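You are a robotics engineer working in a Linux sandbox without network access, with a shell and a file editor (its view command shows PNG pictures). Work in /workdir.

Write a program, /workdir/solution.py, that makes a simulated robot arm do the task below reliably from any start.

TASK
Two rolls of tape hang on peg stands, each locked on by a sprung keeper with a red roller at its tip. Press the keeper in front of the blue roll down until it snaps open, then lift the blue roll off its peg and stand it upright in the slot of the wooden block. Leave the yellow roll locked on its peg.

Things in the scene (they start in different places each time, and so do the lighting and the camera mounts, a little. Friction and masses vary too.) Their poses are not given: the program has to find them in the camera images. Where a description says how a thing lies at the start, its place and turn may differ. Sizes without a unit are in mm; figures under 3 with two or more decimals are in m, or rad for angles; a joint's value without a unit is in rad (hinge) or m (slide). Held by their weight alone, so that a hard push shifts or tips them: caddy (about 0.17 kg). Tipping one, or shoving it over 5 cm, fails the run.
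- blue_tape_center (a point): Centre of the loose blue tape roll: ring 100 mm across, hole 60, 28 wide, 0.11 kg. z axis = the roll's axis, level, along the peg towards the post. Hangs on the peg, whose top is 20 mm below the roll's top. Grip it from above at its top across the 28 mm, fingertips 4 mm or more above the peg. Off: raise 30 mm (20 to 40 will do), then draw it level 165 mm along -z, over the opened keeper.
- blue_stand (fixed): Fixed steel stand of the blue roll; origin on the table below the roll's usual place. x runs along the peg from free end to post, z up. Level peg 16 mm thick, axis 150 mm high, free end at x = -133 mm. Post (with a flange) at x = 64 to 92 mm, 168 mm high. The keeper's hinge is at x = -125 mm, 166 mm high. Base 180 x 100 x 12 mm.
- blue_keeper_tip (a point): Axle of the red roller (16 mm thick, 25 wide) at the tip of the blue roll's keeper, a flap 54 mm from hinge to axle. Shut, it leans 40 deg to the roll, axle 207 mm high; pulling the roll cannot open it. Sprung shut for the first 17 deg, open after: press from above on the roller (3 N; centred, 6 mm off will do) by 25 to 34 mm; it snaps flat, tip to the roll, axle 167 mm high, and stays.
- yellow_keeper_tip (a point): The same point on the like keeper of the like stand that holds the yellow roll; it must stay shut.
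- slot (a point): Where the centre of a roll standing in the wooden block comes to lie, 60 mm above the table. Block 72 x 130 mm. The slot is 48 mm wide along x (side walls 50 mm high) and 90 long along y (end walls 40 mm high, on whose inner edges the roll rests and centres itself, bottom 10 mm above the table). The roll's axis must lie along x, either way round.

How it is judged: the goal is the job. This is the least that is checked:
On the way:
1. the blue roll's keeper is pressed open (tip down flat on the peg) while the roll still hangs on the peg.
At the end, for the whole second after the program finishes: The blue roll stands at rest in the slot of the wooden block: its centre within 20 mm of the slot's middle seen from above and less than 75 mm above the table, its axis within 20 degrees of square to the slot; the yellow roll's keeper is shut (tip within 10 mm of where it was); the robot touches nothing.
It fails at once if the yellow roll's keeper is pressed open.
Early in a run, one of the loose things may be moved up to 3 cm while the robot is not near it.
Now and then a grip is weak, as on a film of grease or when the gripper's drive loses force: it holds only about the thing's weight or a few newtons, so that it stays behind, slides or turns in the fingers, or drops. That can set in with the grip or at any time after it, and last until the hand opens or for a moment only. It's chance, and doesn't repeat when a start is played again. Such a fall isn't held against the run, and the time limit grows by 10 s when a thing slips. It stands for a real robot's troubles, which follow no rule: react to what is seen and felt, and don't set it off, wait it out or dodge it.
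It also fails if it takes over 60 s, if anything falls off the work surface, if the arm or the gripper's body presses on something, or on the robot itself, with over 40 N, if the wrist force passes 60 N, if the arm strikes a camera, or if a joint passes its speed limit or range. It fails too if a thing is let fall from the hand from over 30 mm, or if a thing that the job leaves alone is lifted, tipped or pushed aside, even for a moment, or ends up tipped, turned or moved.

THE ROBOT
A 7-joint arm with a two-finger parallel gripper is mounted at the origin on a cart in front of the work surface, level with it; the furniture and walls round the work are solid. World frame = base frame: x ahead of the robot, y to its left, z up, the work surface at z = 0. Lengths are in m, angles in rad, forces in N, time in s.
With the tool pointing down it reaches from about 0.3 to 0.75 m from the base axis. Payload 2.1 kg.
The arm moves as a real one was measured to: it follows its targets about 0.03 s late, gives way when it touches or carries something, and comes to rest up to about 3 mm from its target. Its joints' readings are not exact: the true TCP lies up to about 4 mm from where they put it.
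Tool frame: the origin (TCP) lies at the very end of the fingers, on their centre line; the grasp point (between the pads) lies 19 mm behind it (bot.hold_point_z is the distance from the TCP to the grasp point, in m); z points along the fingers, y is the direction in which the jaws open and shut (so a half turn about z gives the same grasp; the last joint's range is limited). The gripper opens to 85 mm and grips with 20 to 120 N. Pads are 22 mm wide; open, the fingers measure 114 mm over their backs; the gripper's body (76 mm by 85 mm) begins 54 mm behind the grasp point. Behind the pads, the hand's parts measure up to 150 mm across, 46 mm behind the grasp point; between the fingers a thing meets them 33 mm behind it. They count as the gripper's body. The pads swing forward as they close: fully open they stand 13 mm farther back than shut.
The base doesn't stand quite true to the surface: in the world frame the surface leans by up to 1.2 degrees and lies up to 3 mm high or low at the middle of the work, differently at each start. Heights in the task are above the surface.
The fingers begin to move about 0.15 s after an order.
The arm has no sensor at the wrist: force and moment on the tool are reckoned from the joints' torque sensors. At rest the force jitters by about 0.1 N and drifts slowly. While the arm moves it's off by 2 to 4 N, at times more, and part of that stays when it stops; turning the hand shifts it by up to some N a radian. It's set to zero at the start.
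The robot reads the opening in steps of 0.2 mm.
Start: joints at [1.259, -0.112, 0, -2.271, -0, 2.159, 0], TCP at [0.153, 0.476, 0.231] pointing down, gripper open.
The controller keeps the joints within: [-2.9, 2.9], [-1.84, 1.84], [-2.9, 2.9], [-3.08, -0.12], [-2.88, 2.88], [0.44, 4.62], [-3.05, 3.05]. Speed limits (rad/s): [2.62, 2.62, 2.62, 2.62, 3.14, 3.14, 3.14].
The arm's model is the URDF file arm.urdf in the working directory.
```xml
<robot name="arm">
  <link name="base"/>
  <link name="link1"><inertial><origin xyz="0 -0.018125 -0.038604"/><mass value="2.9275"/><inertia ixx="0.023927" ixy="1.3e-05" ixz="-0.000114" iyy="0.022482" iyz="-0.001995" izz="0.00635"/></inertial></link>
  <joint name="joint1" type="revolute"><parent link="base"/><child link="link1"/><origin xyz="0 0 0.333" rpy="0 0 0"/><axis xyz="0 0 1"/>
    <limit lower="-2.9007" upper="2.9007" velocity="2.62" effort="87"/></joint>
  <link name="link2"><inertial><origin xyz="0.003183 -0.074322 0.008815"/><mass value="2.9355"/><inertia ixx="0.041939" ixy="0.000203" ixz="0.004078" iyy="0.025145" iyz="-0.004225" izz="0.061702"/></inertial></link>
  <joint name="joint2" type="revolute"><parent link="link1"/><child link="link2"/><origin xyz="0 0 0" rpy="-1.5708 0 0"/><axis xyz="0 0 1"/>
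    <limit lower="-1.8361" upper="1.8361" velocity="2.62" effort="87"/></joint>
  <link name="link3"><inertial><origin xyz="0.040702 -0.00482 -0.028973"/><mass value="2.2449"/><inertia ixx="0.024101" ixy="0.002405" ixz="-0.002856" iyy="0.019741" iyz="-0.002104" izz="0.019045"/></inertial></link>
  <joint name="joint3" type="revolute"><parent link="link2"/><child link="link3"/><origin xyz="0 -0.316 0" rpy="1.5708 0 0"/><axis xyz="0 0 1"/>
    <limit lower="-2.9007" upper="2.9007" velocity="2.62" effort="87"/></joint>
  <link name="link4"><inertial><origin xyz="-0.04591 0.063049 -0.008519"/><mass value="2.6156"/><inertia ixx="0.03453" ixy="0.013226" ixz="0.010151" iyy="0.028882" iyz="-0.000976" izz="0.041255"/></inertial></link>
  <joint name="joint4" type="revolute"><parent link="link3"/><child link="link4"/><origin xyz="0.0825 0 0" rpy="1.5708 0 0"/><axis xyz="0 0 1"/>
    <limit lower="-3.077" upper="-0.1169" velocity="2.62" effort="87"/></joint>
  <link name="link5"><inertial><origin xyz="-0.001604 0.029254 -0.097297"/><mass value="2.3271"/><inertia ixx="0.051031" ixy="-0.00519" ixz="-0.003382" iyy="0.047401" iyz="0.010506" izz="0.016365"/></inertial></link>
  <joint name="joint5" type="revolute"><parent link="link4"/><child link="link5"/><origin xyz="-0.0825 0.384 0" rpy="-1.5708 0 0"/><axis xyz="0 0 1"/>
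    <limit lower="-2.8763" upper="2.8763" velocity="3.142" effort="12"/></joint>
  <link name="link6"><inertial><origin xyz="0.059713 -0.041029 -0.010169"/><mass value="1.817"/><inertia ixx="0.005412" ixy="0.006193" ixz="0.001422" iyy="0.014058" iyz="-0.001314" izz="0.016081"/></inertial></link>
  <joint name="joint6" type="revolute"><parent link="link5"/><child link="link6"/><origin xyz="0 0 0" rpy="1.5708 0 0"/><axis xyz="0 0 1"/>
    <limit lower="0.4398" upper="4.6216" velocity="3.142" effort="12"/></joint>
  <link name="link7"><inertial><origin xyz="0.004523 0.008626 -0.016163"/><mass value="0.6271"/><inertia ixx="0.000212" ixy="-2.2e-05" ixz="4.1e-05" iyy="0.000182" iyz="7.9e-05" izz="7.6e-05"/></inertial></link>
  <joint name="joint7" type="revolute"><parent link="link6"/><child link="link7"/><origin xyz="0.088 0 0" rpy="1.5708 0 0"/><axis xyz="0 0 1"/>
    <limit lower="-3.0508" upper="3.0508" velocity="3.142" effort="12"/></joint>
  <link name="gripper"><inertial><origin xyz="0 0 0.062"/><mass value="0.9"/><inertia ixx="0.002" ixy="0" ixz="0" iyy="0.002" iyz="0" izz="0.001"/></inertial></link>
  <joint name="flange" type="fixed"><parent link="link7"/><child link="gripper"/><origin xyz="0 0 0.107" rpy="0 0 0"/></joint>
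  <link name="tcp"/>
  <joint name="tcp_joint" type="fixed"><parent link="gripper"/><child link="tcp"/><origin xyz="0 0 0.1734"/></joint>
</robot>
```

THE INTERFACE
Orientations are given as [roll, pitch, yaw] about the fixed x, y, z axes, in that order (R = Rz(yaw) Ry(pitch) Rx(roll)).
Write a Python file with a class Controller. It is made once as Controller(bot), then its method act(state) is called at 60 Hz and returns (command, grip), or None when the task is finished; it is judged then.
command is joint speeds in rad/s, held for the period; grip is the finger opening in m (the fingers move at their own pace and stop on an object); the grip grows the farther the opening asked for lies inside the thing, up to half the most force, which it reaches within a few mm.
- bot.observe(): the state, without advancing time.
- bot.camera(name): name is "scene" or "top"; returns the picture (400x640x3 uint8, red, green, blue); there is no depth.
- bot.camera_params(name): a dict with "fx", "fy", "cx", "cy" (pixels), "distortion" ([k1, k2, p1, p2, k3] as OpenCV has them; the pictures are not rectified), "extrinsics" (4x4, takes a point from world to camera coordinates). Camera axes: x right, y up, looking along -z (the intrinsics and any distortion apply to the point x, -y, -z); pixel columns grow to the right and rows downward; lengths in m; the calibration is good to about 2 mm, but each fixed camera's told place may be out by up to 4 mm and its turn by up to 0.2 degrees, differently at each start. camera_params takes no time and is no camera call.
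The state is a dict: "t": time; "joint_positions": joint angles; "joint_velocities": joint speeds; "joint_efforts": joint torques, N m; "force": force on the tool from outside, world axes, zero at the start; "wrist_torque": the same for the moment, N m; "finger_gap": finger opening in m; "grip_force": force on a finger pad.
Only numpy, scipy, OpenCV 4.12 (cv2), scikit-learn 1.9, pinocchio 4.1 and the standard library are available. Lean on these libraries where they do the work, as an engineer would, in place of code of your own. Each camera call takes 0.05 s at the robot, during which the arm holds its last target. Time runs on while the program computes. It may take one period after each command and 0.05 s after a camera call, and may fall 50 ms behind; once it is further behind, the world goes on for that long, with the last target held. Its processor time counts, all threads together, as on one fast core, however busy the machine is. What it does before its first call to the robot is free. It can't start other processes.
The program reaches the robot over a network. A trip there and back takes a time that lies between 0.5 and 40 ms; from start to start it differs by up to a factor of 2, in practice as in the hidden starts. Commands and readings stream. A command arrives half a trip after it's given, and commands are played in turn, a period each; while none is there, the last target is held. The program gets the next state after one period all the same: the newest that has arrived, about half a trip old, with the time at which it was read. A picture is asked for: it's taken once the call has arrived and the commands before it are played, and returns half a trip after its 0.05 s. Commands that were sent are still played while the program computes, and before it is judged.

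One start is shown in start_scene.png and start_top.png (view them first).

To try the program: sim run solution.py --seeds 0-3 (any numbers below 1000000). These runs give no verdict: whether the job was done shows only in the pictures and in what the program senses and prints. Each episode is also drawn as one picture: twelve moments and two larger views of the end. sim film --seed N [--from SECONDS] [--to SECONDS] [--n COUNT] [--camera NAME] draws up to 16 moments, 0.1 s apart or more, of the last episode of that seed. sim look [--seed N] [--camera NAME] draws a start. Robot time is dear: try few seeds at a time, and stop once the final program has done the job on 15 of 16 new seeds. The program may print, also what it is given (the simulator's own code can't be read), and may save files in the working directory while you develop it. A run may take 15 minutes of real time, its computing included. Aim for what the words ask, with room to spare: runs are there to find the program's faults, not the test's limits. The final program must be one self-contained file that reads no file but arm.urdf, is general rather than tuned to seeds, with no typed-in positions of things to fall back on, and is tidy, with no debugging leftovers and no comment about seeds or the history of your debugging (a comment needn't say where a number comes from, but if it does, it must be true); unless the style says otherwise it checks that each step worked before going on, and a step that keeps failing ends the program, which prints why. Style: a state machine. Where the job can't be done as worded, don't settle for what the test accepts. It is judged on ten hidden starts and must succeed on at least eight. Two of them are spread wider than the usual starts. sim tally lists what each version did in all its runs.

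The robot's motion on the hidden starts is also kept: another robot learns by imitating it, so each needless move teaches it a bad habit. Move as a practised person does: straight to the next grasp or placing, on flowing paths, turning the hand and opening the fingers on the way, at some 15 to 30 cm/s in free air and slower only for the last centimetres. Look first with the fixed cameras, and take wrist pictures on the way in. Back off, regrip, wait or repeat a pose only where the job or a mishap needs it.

View /workdir/start_scene.png

View /workdir/start_top.png

```bash
cd /workdir; ls -la; sim --help; sim run --help; sim look --help; sim film --help; nproc; python3 --version
```

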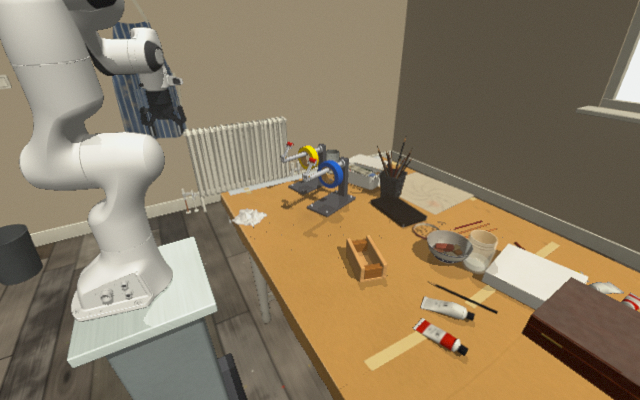

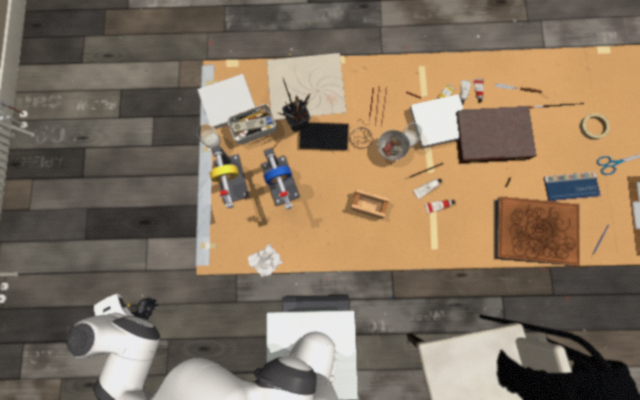

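```text
total 744
drwxr-xr-x  3 agent agent   4096 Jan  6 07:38 .
drwxr-xr-x 23 root  root    4096 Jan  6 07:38 ..
-rw-r--r--  1 agent agent   3548 Jan  1  1970 arm.urdf
drwxr-xr-x  2 agent agent   4096 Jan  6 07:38 pics
-rw-r--r--  1 agent agent 389037 Jan  1  1970 start_scene.png
-rw-r--r--  1 agent agent 352622 Jan  1  1970 start_top.png
usage: sim [-h] {run,look,film,tally} ...

positional arguments:
  {run,look,film,tally}

options:
  -h, --help            show this help message and exit
usage: sim run [-h] [--seeds SEEDS] [--film] program

positional arguments:
  program

options:
  -h, --help     show this help message and exit
  --seeds SEEDS
  --film
usage: sim look [-h] [--seed SEED] [--camera CAMERA]

options:
  -h, --help       show this help message and exit
  --seed SEED
  --camera CAMERA
usage: sim film [-h] [--seed SEED] [--from START] [--to STOP] [--n N]
                [--camera CAMERA]

options:
  -h, --help       show this help message and exit
  --seed SEED
  --from START
  --to STOP
  --n N
  --camera CAMERA
4
Python 3.13.15
```

```bash
cd /workdir; ls pics; for s in 0 1; do sim look --seed $s; done; sim look --seed 2 --camera top; ls -la pics; sim tally; diff <(cat arm.urdf) /dev/null | head -5
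```

```text
picture: /workdir/pics/look_1.png
picture: /workdir/pics/look_2.png
picture: /workdir/pics/look_3.png
total 1108
drwxr-xr-x 2 agent agent   4096 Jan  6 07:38 .
drwxr-xr-x 3 agent agent   4096 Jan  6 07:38 ..
-rw-r--r-- 1 agent agent 376901 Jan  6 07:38 look_1.png
-rw-r--r-- 1 agent agent 391370 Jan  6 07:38 look_2.png
-rw-r--r-- 1 agent agent 351181 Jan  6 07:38 look_3.png
no runs yet
1,28d0
< <robot name="arm">
<   <link name="base"/>
<   <link name="link1"><inertial><origin xyz="0 -0.018125 -0.038604"/><mass value="2.9275"/><inertia ixx="0.023927" ixy="1.3e-05" ixz="-0.000114" iyy="0.022482" iyz="-0.001995" izz="0.00635"/></inertial></link>
<   <joint name="joint1" type="revolute"><parent link="base"/><child link="link1"/><origin xyz="0 0 0.333" rpy="0 0 0"/><axis xyz="0 0 1"/>
```

```bash
cd /workdir; mkdir -p data dev; for s in $(seq 0 11); do for c in scene top; do p=$(sim look --seed $s --camera $c | awk '{print $2}'); mv $p data/look_${s}_$c.png; done; done
python3 -c "
import cv2,numpy as np
for c in ['scene','top']:
    ims=[cv2.imread(f'data/look_{s}_{c}.png') for s in range(12)]
    print(ims[0].shape)
    cv2.imwrite(f'dev/m_{c}.png',np.vstack([np.hstack(ims[i*3:i*3+3]) for i in range(4)]))
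"
```

View /workdir/dev/m_scene.png

View /workdir/dev/m_top.png

```text
(400, 640, 3)
(400, 640, 3)
```

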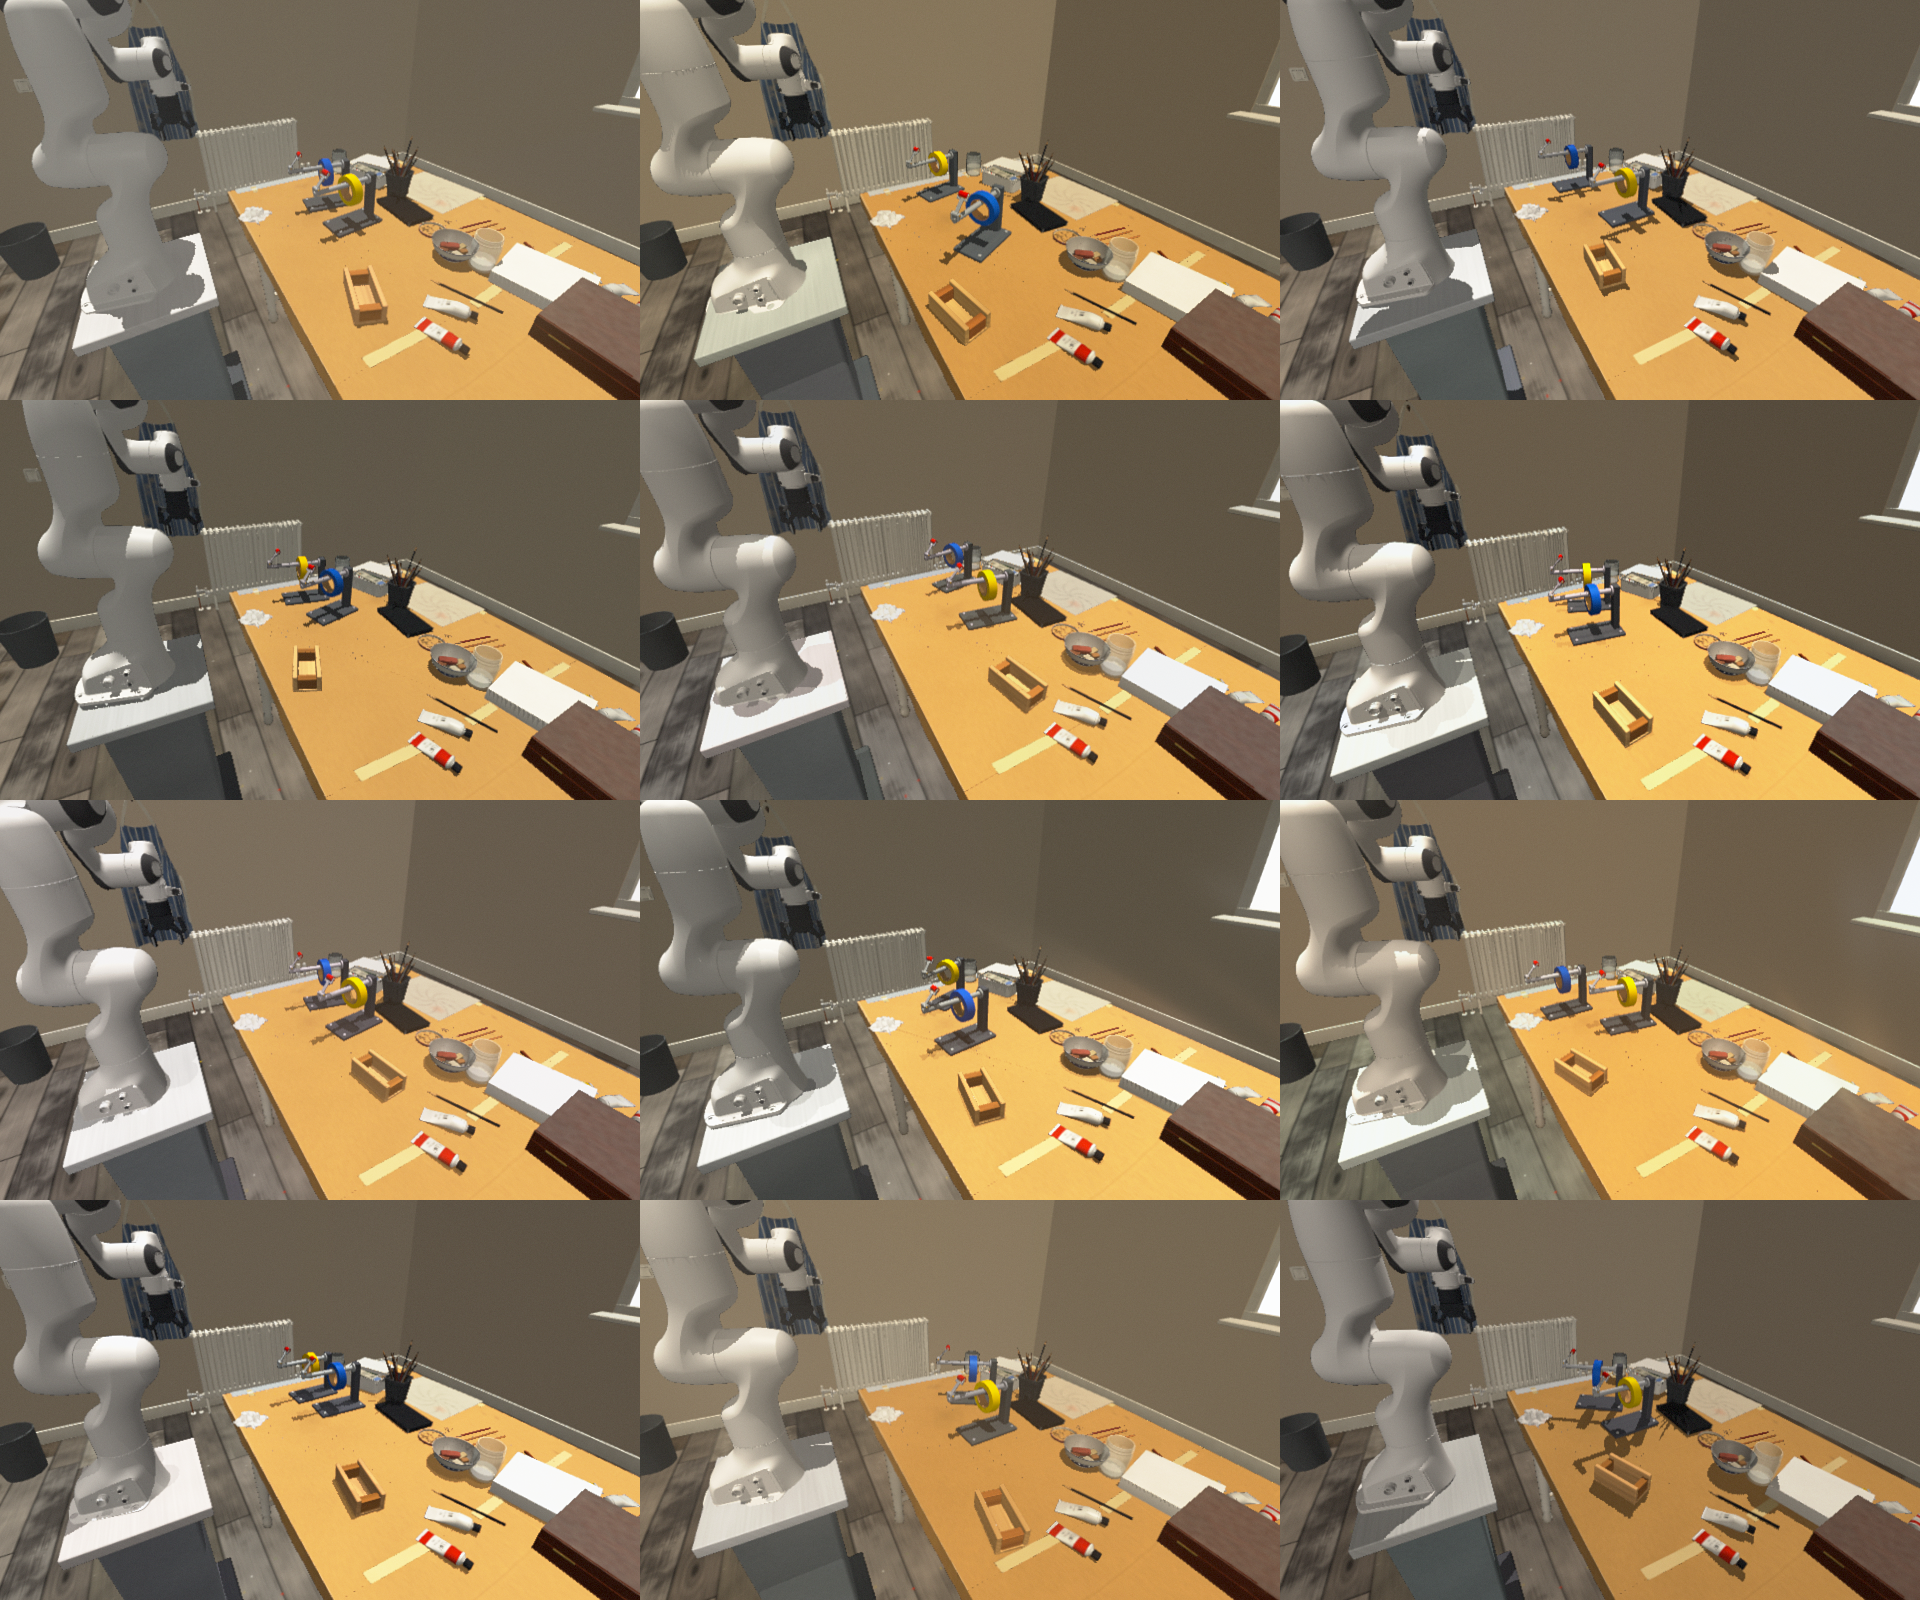

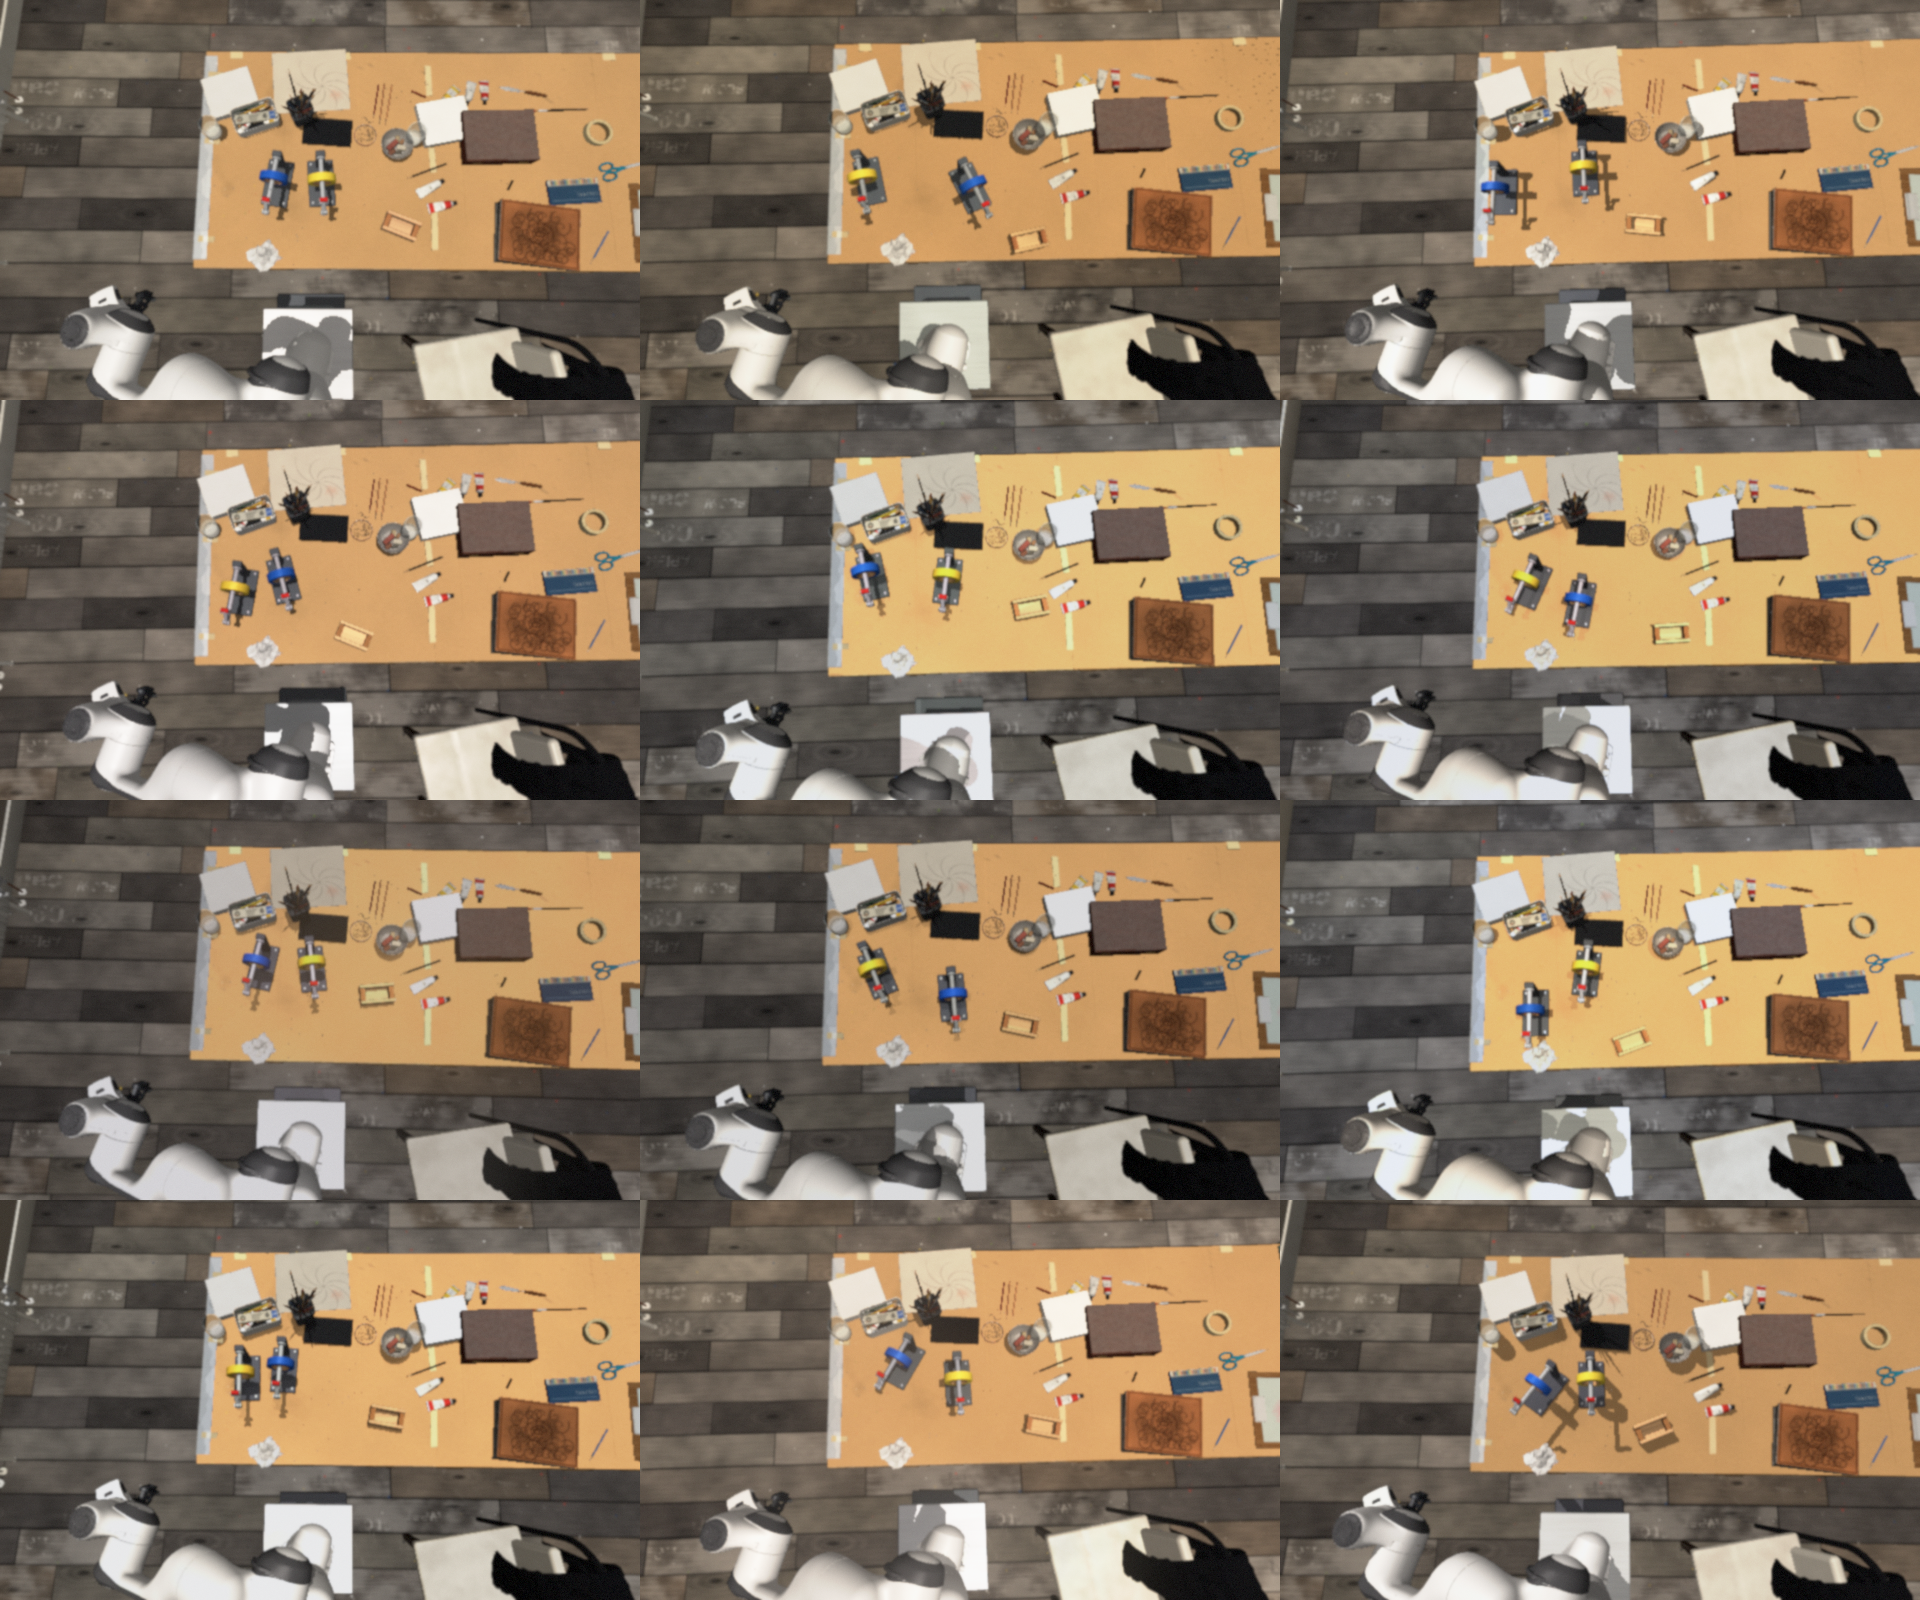

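```bash
cd /workdir; cat > dev/grab.py <<'E'
import numpy as np, pickle, time, os
class Controller:
    def __init__(s,bot):
        s.bot=bot
    def act(s,st):
        b=s.bot
        d={'state':st}
        for c in ('scene','top'):
            d[c]=[b.camera(c) for _ in range(2)]; d[c+'_p']=b.camera_params(c)
        print(st, b.hold_point_z, d['scene_p'], d['top_p'], [a for a in dir(b) if a[0]!='_'], b.observe()['t'])
        pickle.dump(d,open(f'data/g_{time.time_ns()}_{os.getpid()}.pkl','wb'))
        return None
E
time sim run dev/grab.py --seeds 0-1; ls data pics
```

```text
seed 0: ran (1.52 s)
  peaks (forces smoothed over 0.04 s; joint_speed as a share of its limit): {'wrist_N': 0.04, 'joint_speed': 0.0}
  printed:
    {'t': 0.0, 'joint_positions': array([ 1.25882509e+00, -1.12435190e-01,  4.86589224e-06, -2.27326292e+00,
           -6.56039501e-05,  2.15962979e+00,  4.85344843e-06]), 'joint_velocities': array([-0.00211421, -0.0008237 , -0.00167994, -0.00030723,  0.00093573,
            0.00334864,  0.00073647]), 'joint_efforts': array([ -0.03777449, -27.23460719,  -0.12145065,  23.66311789,
             0.66220718,   2.60505954,   0.09744689]), 'force': array([0., 0., 0.]), 'wrist_torque': array([-0.00293435, -0.00189805, -0.00441373]), 'grip_force': 0.0, 'finger_gap': 0.08532300000000001} 0.0187 {'fx': 285.89548378110516, 'fy': 285.89548378110516, 'cx': 321.5177170225598, 'cy': 197.99731081907507, 'distortion': array([-0.03689535,  0.        ,  0.        ,  0.        ,  0.        ]), 'extrinsics': array([[ 0.88074755, -0.47241027, -0.03335104, -0.45907641],
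           [ 0.24073693,  0.3859517 ,  0.89055433, -0.21847644],
           [-0.40783512, -0.79238237,  0.45365262, -0.75432802],
           [ 0.        ,  0.        ,  0.        ,  1.        ]])} {'fx': 384.172150043438, 'fy': 384.172150043438, 'cx': 318.4698712147179, 'cy': 202.85638552345443, 'distortion': array([0.0162028, 0.       , 0.       , 0.       , 0.       ]), 'extrinsics': array([[ 0.00401419, -0.99995485, -0.00861284, -0.03893587],
           [ 0.98424325,  0.00242827,  0.1768031 , -0.53282516],
           [-0.1767742 , -0.00918685,  0.98420856, -1.36387172],
           [ 0.        ,  0.        ,  0.        ,  1.        ]])} ['Unreachable', 'camera', 'camera_params', 'hold_point_z', 'observe'] 0.225
seed 1: ran (1.52 s)
  peaks (forces smoothed over 0.04 s; joint_speed as a share of its limit): {'wrist_N': 0.03, 'joint_speed': 0.0}
  printed:
    {'t': 0.0, 'joint_positions': array([ 1.25887339e+00, -1.12427876e-01, -3.23123057e-06, -2.27326056e+00,
           -6.64403405e-05,  2.15963464e+00, -1.20898624e-06]), 'joint_velocities': array([-0.00181101, -0.00026133,  0.00221627,  0.00136906,  0.00101337,
            0.00171411,  0.0009651 ]), 'joint_efforts': array([ -0.37481786, -26.78553154,  -0.4851419 ,  23.82434839,
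             0.67954843,   2.64502587,   0.0995356 ]), 'force': array([0., 0., 0.]), 'wrist_torque': array([ 0.00435552, -0.00996522,  0.00294831]), 'grip_force': 0.0, 'finger_gap': 0.08532300000000001} 0.0187 {'fx': 285.89548378110516, 'fy': 285.89548378110516, 'cx': 321.5177170225598, 'cy': 197.99731081907507, 'distortion': array([-0.03689535,  0.        ,  0.        ,  0.        ,  0.        ]), 'extrinsics': array([[ 0.87741357, -0.47945019, -0.01652106, -0.48165192],
           [ 0.23904176,  0.4070792 ,  0.8815586 , -0.22732907],
           [-0.41593806, -0.7774407 ,  0.47178543, -0.73015112],
           [ 0.        ,  0.        ,  0.        ,  1.        ]])} {'fx': 384.172150043438, 'fy': 384.172150043438, 'cx': 318.4698712147179, 'cy': 202.85638552345443, 'distortion': array([0.0162028, 0.       , 0.       , 0.       , 0.       ]), 'extrinsics': array([[-0.01907262, -0.99979664,  0.00655011, -0.04755001],
           [ 0.99047967, -0.01800076,  0.13647707, -0.50248571],
           [-0.13633141,  0.00909073,  0.99062158, -1.37779669],
           [ 0.        ,  0.        ,  0.        ,  1.        ]])} ['Unreachable', 'camera', 'camera_params', 'hold_point_z', 'observe'] 0.2167
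2 run
data:
g_1799221178359846161_1247.pkl
g_1799221178455136039_1249.pkl
look_0_scene.png
look_0_top.png
look_10_scene.png
look_10_top.png
look_11_scene.png
look_11_top.png
look_1_scene.png
look_1_top.png
look_2_scene.png
look_2_top.png
look_3_scene.png
look_3_top.png
look_4_scene.png
look_4_top.png
look_5_scene.png
look_5_top.png
look_6_scene.png
look_6_top.png
look_7_scene.png
look_7_top.png
look_8_scene.png
look_8_top.png
look_9_scene.png
look_9_top.png

pics:
look_1.png
look_2.png
look_3.png

real	0m4.731s
user	0m0.030s
sys	0m0.004s
```

```bash
cd /workdir; sed -i '/print(/d' dev/grab.py; sim run dev/grab.py --seeds 2-23 | grep -c ran
cat > dev/sortdata.py <<'E'
import pickle,glob,cv2,numpy as np,os
fs=sorted(glob.glob('data/g_*.pkl'))
looks={s:cv2.imread(f'data/look_{s}_top.png')[...,::-1].astype(float) for s in range(12)}
n=12
for f in fs:
    d=pickle.load(open(f,'rb'))
    e={s:np.abs(l-d['top'][0]).mean() for s,l in looks.items()}
    s=min(e,key=e.get); print(s,round(e[s],2),np.abs(d['top'][0].astype(float)-d['top'][1]).mean())
    if e[s]>3.5: s=n;n+=1
    os.rename(f,f'data/s{s}.pkl')
E
python3 dev/sortdata.py; ls data/*.pkl | wc -l
python3 -c "
import cv2,numpy as np,pickle
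rows=[]
for s in [0,1,11]:
    d=pickle.load(open(f'data/s{s}.pkl','rb'))
    a=cv2.resize(d['scene'][0][130:340,240:420],None,fx=4,fy=4,interpolation=cv2.INTER_CUBIC)
    b=cv2.resize(d['top'][0][140:260,190:430],None,fx=4,fy=4,interpolation=cv2.INTER_CUBIC)
    b=np.pad(b,((0,360),(0,0),(0,0)))
    cv2.imwrite(f'dev/z{s}.png',np.hstack([a,b])[...,::-1])
"
```

View /workdir/dev/z1.png

View /workdir/dev/z0.png

```text
22
0 1.39 1.3839479166666666
1 1.42 1.4240846354166667
3 1.39 1.3890533854166667
2 1.38 1.3816627604166667
4 1.39 1.3856315104166668
5 1.41 1.41206640625
6 1.47 1.4660416666666667
7 1.49 1.4896927083333333
9 1.38 1.3863606770833334
8 1.38 1.3757447916666667
10 1.33 1.3212916666666668
11 1.41 1.4129322916666667
9 18.81 1.36933984375
3 13.93 1.36013671875
0 18.67 1.3570481770833334
5 16.47 1.3266080729166667
1 16.95 1.45084765625
9 13.42 1.37844921875
3 16.17 1.4344127604166668
5 12.45 1.4346861979166667
7 17.53 1.4642643229166667
11 18.29 1.4130833333333332
0 17.7 1.3623958333333333
6 19.82 1.4792421875
24
```

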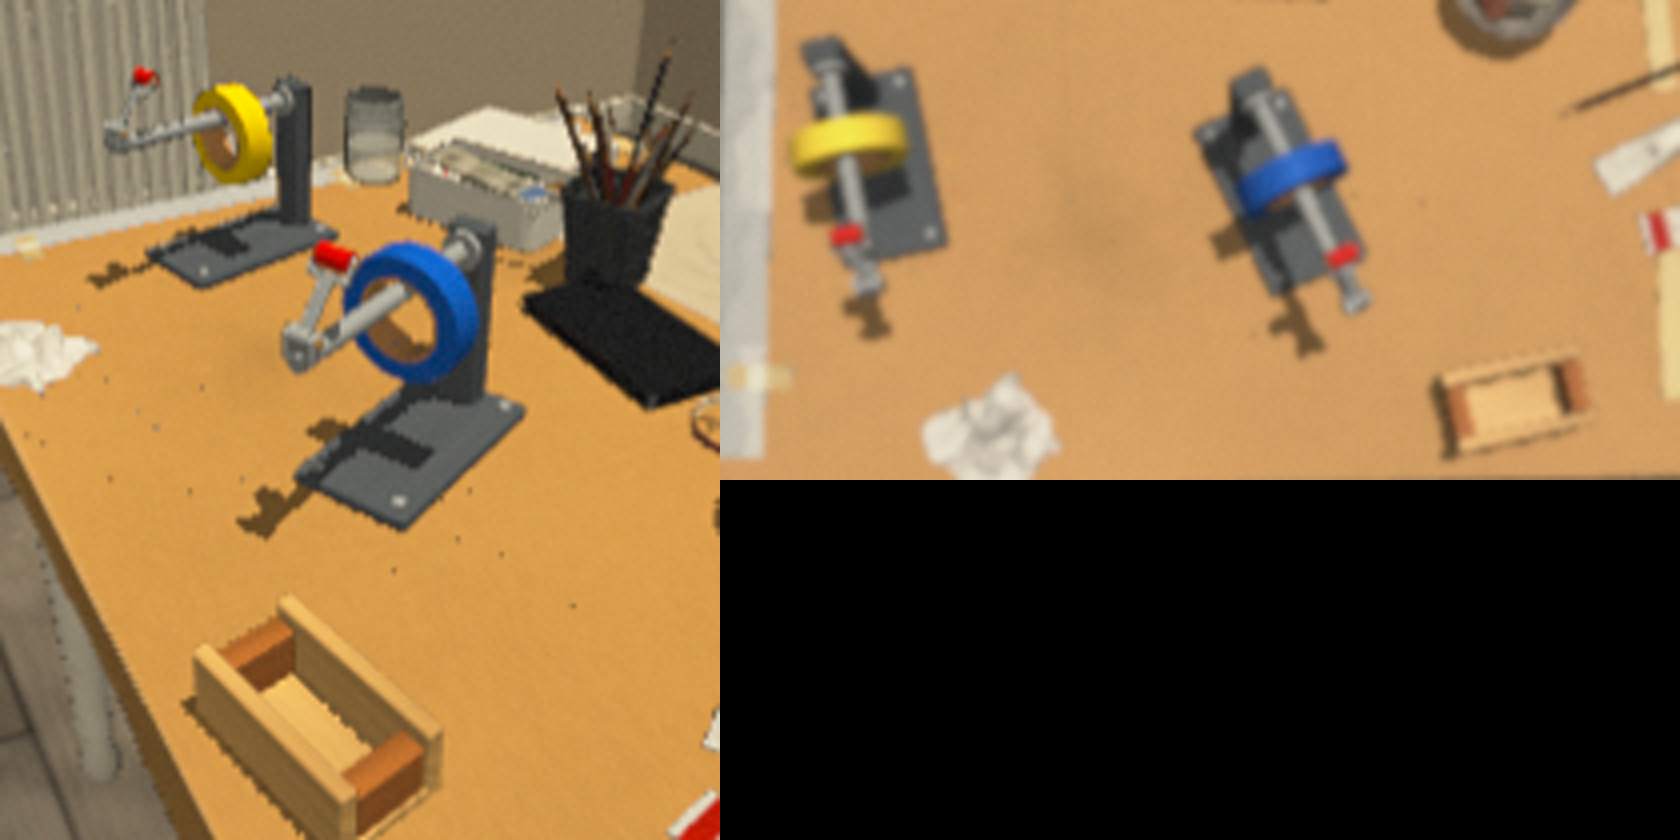

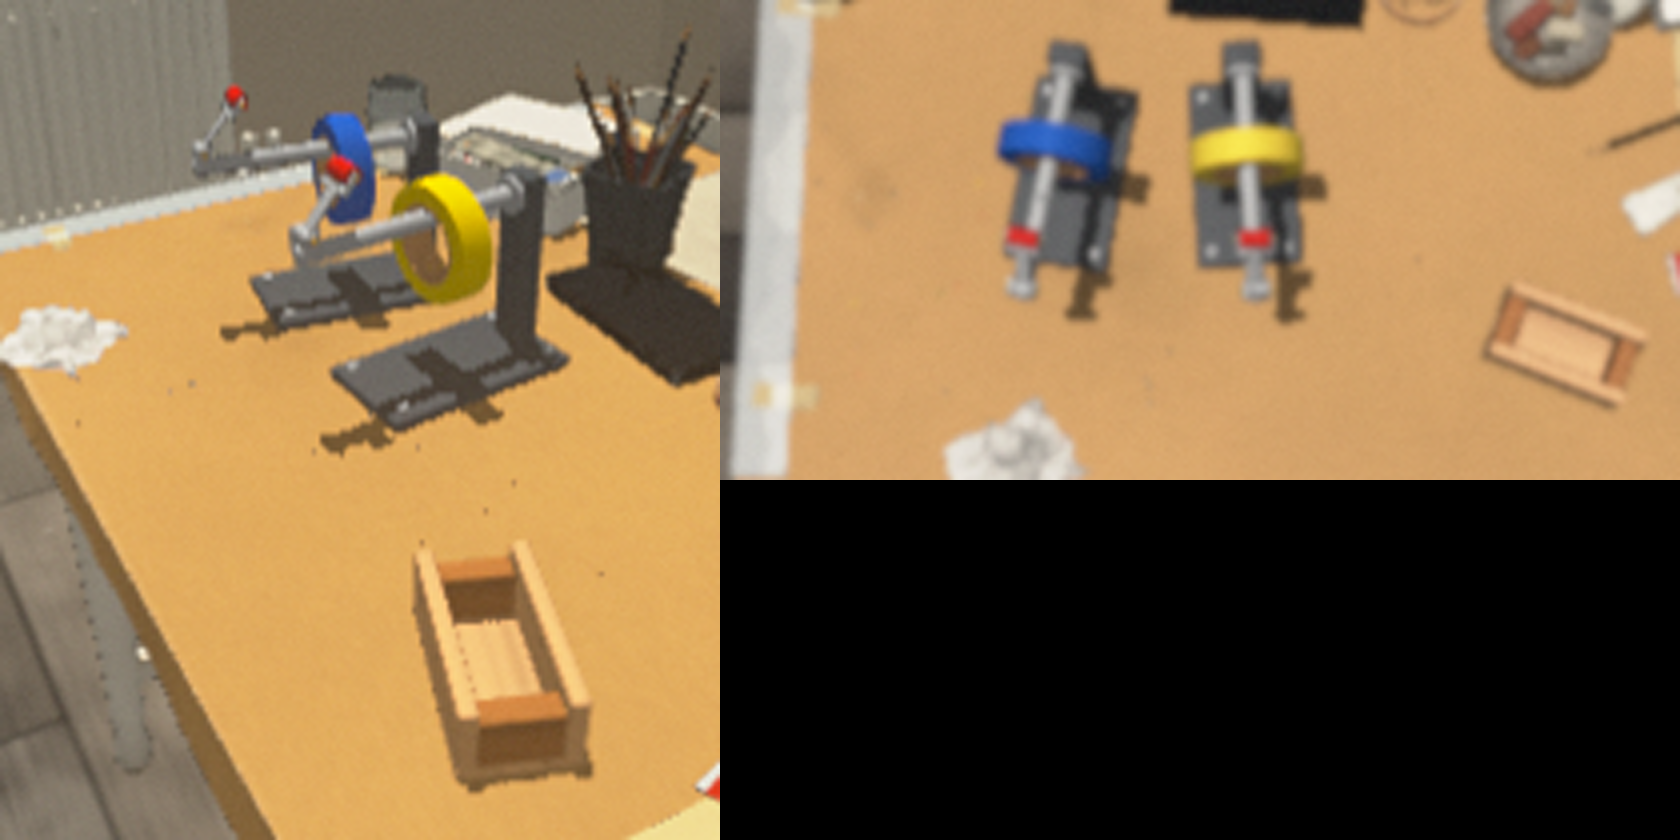

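```bash
cd /workdir; cat > dev/cue.py <<'E'
import cv2,numpy as np,pickle
rows=[]
for s in [0,4,6,8,10,11]:
    d=pickle.load(open(f'data/s{s}.pkl','rb'))
    row=[]
    for im in (d['scene'][0][130:360,240:420],d['top'][0][90:320,190:430]):
        f=im.astype(np.float32)+8
        R,G,B=f[...,0],f[...,1],f[...,2]
        red=(R-np.maximum(G,B))/R; blue=(B-np.maximum(R,G))/B; yel=(np.minimum(R,G)-B)/np.maximum(R,G)
        lr=np.log(R/G); lr-=np.median(lr[(lr>0.1)&(lr<0.4)])
        g=lambda a:np.repeat(np.clip(a*255,0,255).astype(np.uint8)[...,None],3,2)
        m=im//3; m[red>0.5]=(255,0,0); m[blue>0.25]=(0,80,255); m[(yel>0.58)]=(255,255,0)
        row+=[im,m,g(lr*2.5+0.4)]
    rows.append(np.hstack(row))
cv2.imwrite('dev/cue.png',cv2.resize(np.vstack(rows),None,fx=1.5,fy=1.5)[...,::-1])
E
python3 dev/cue.py
```

View /workdir/dev/cue.png

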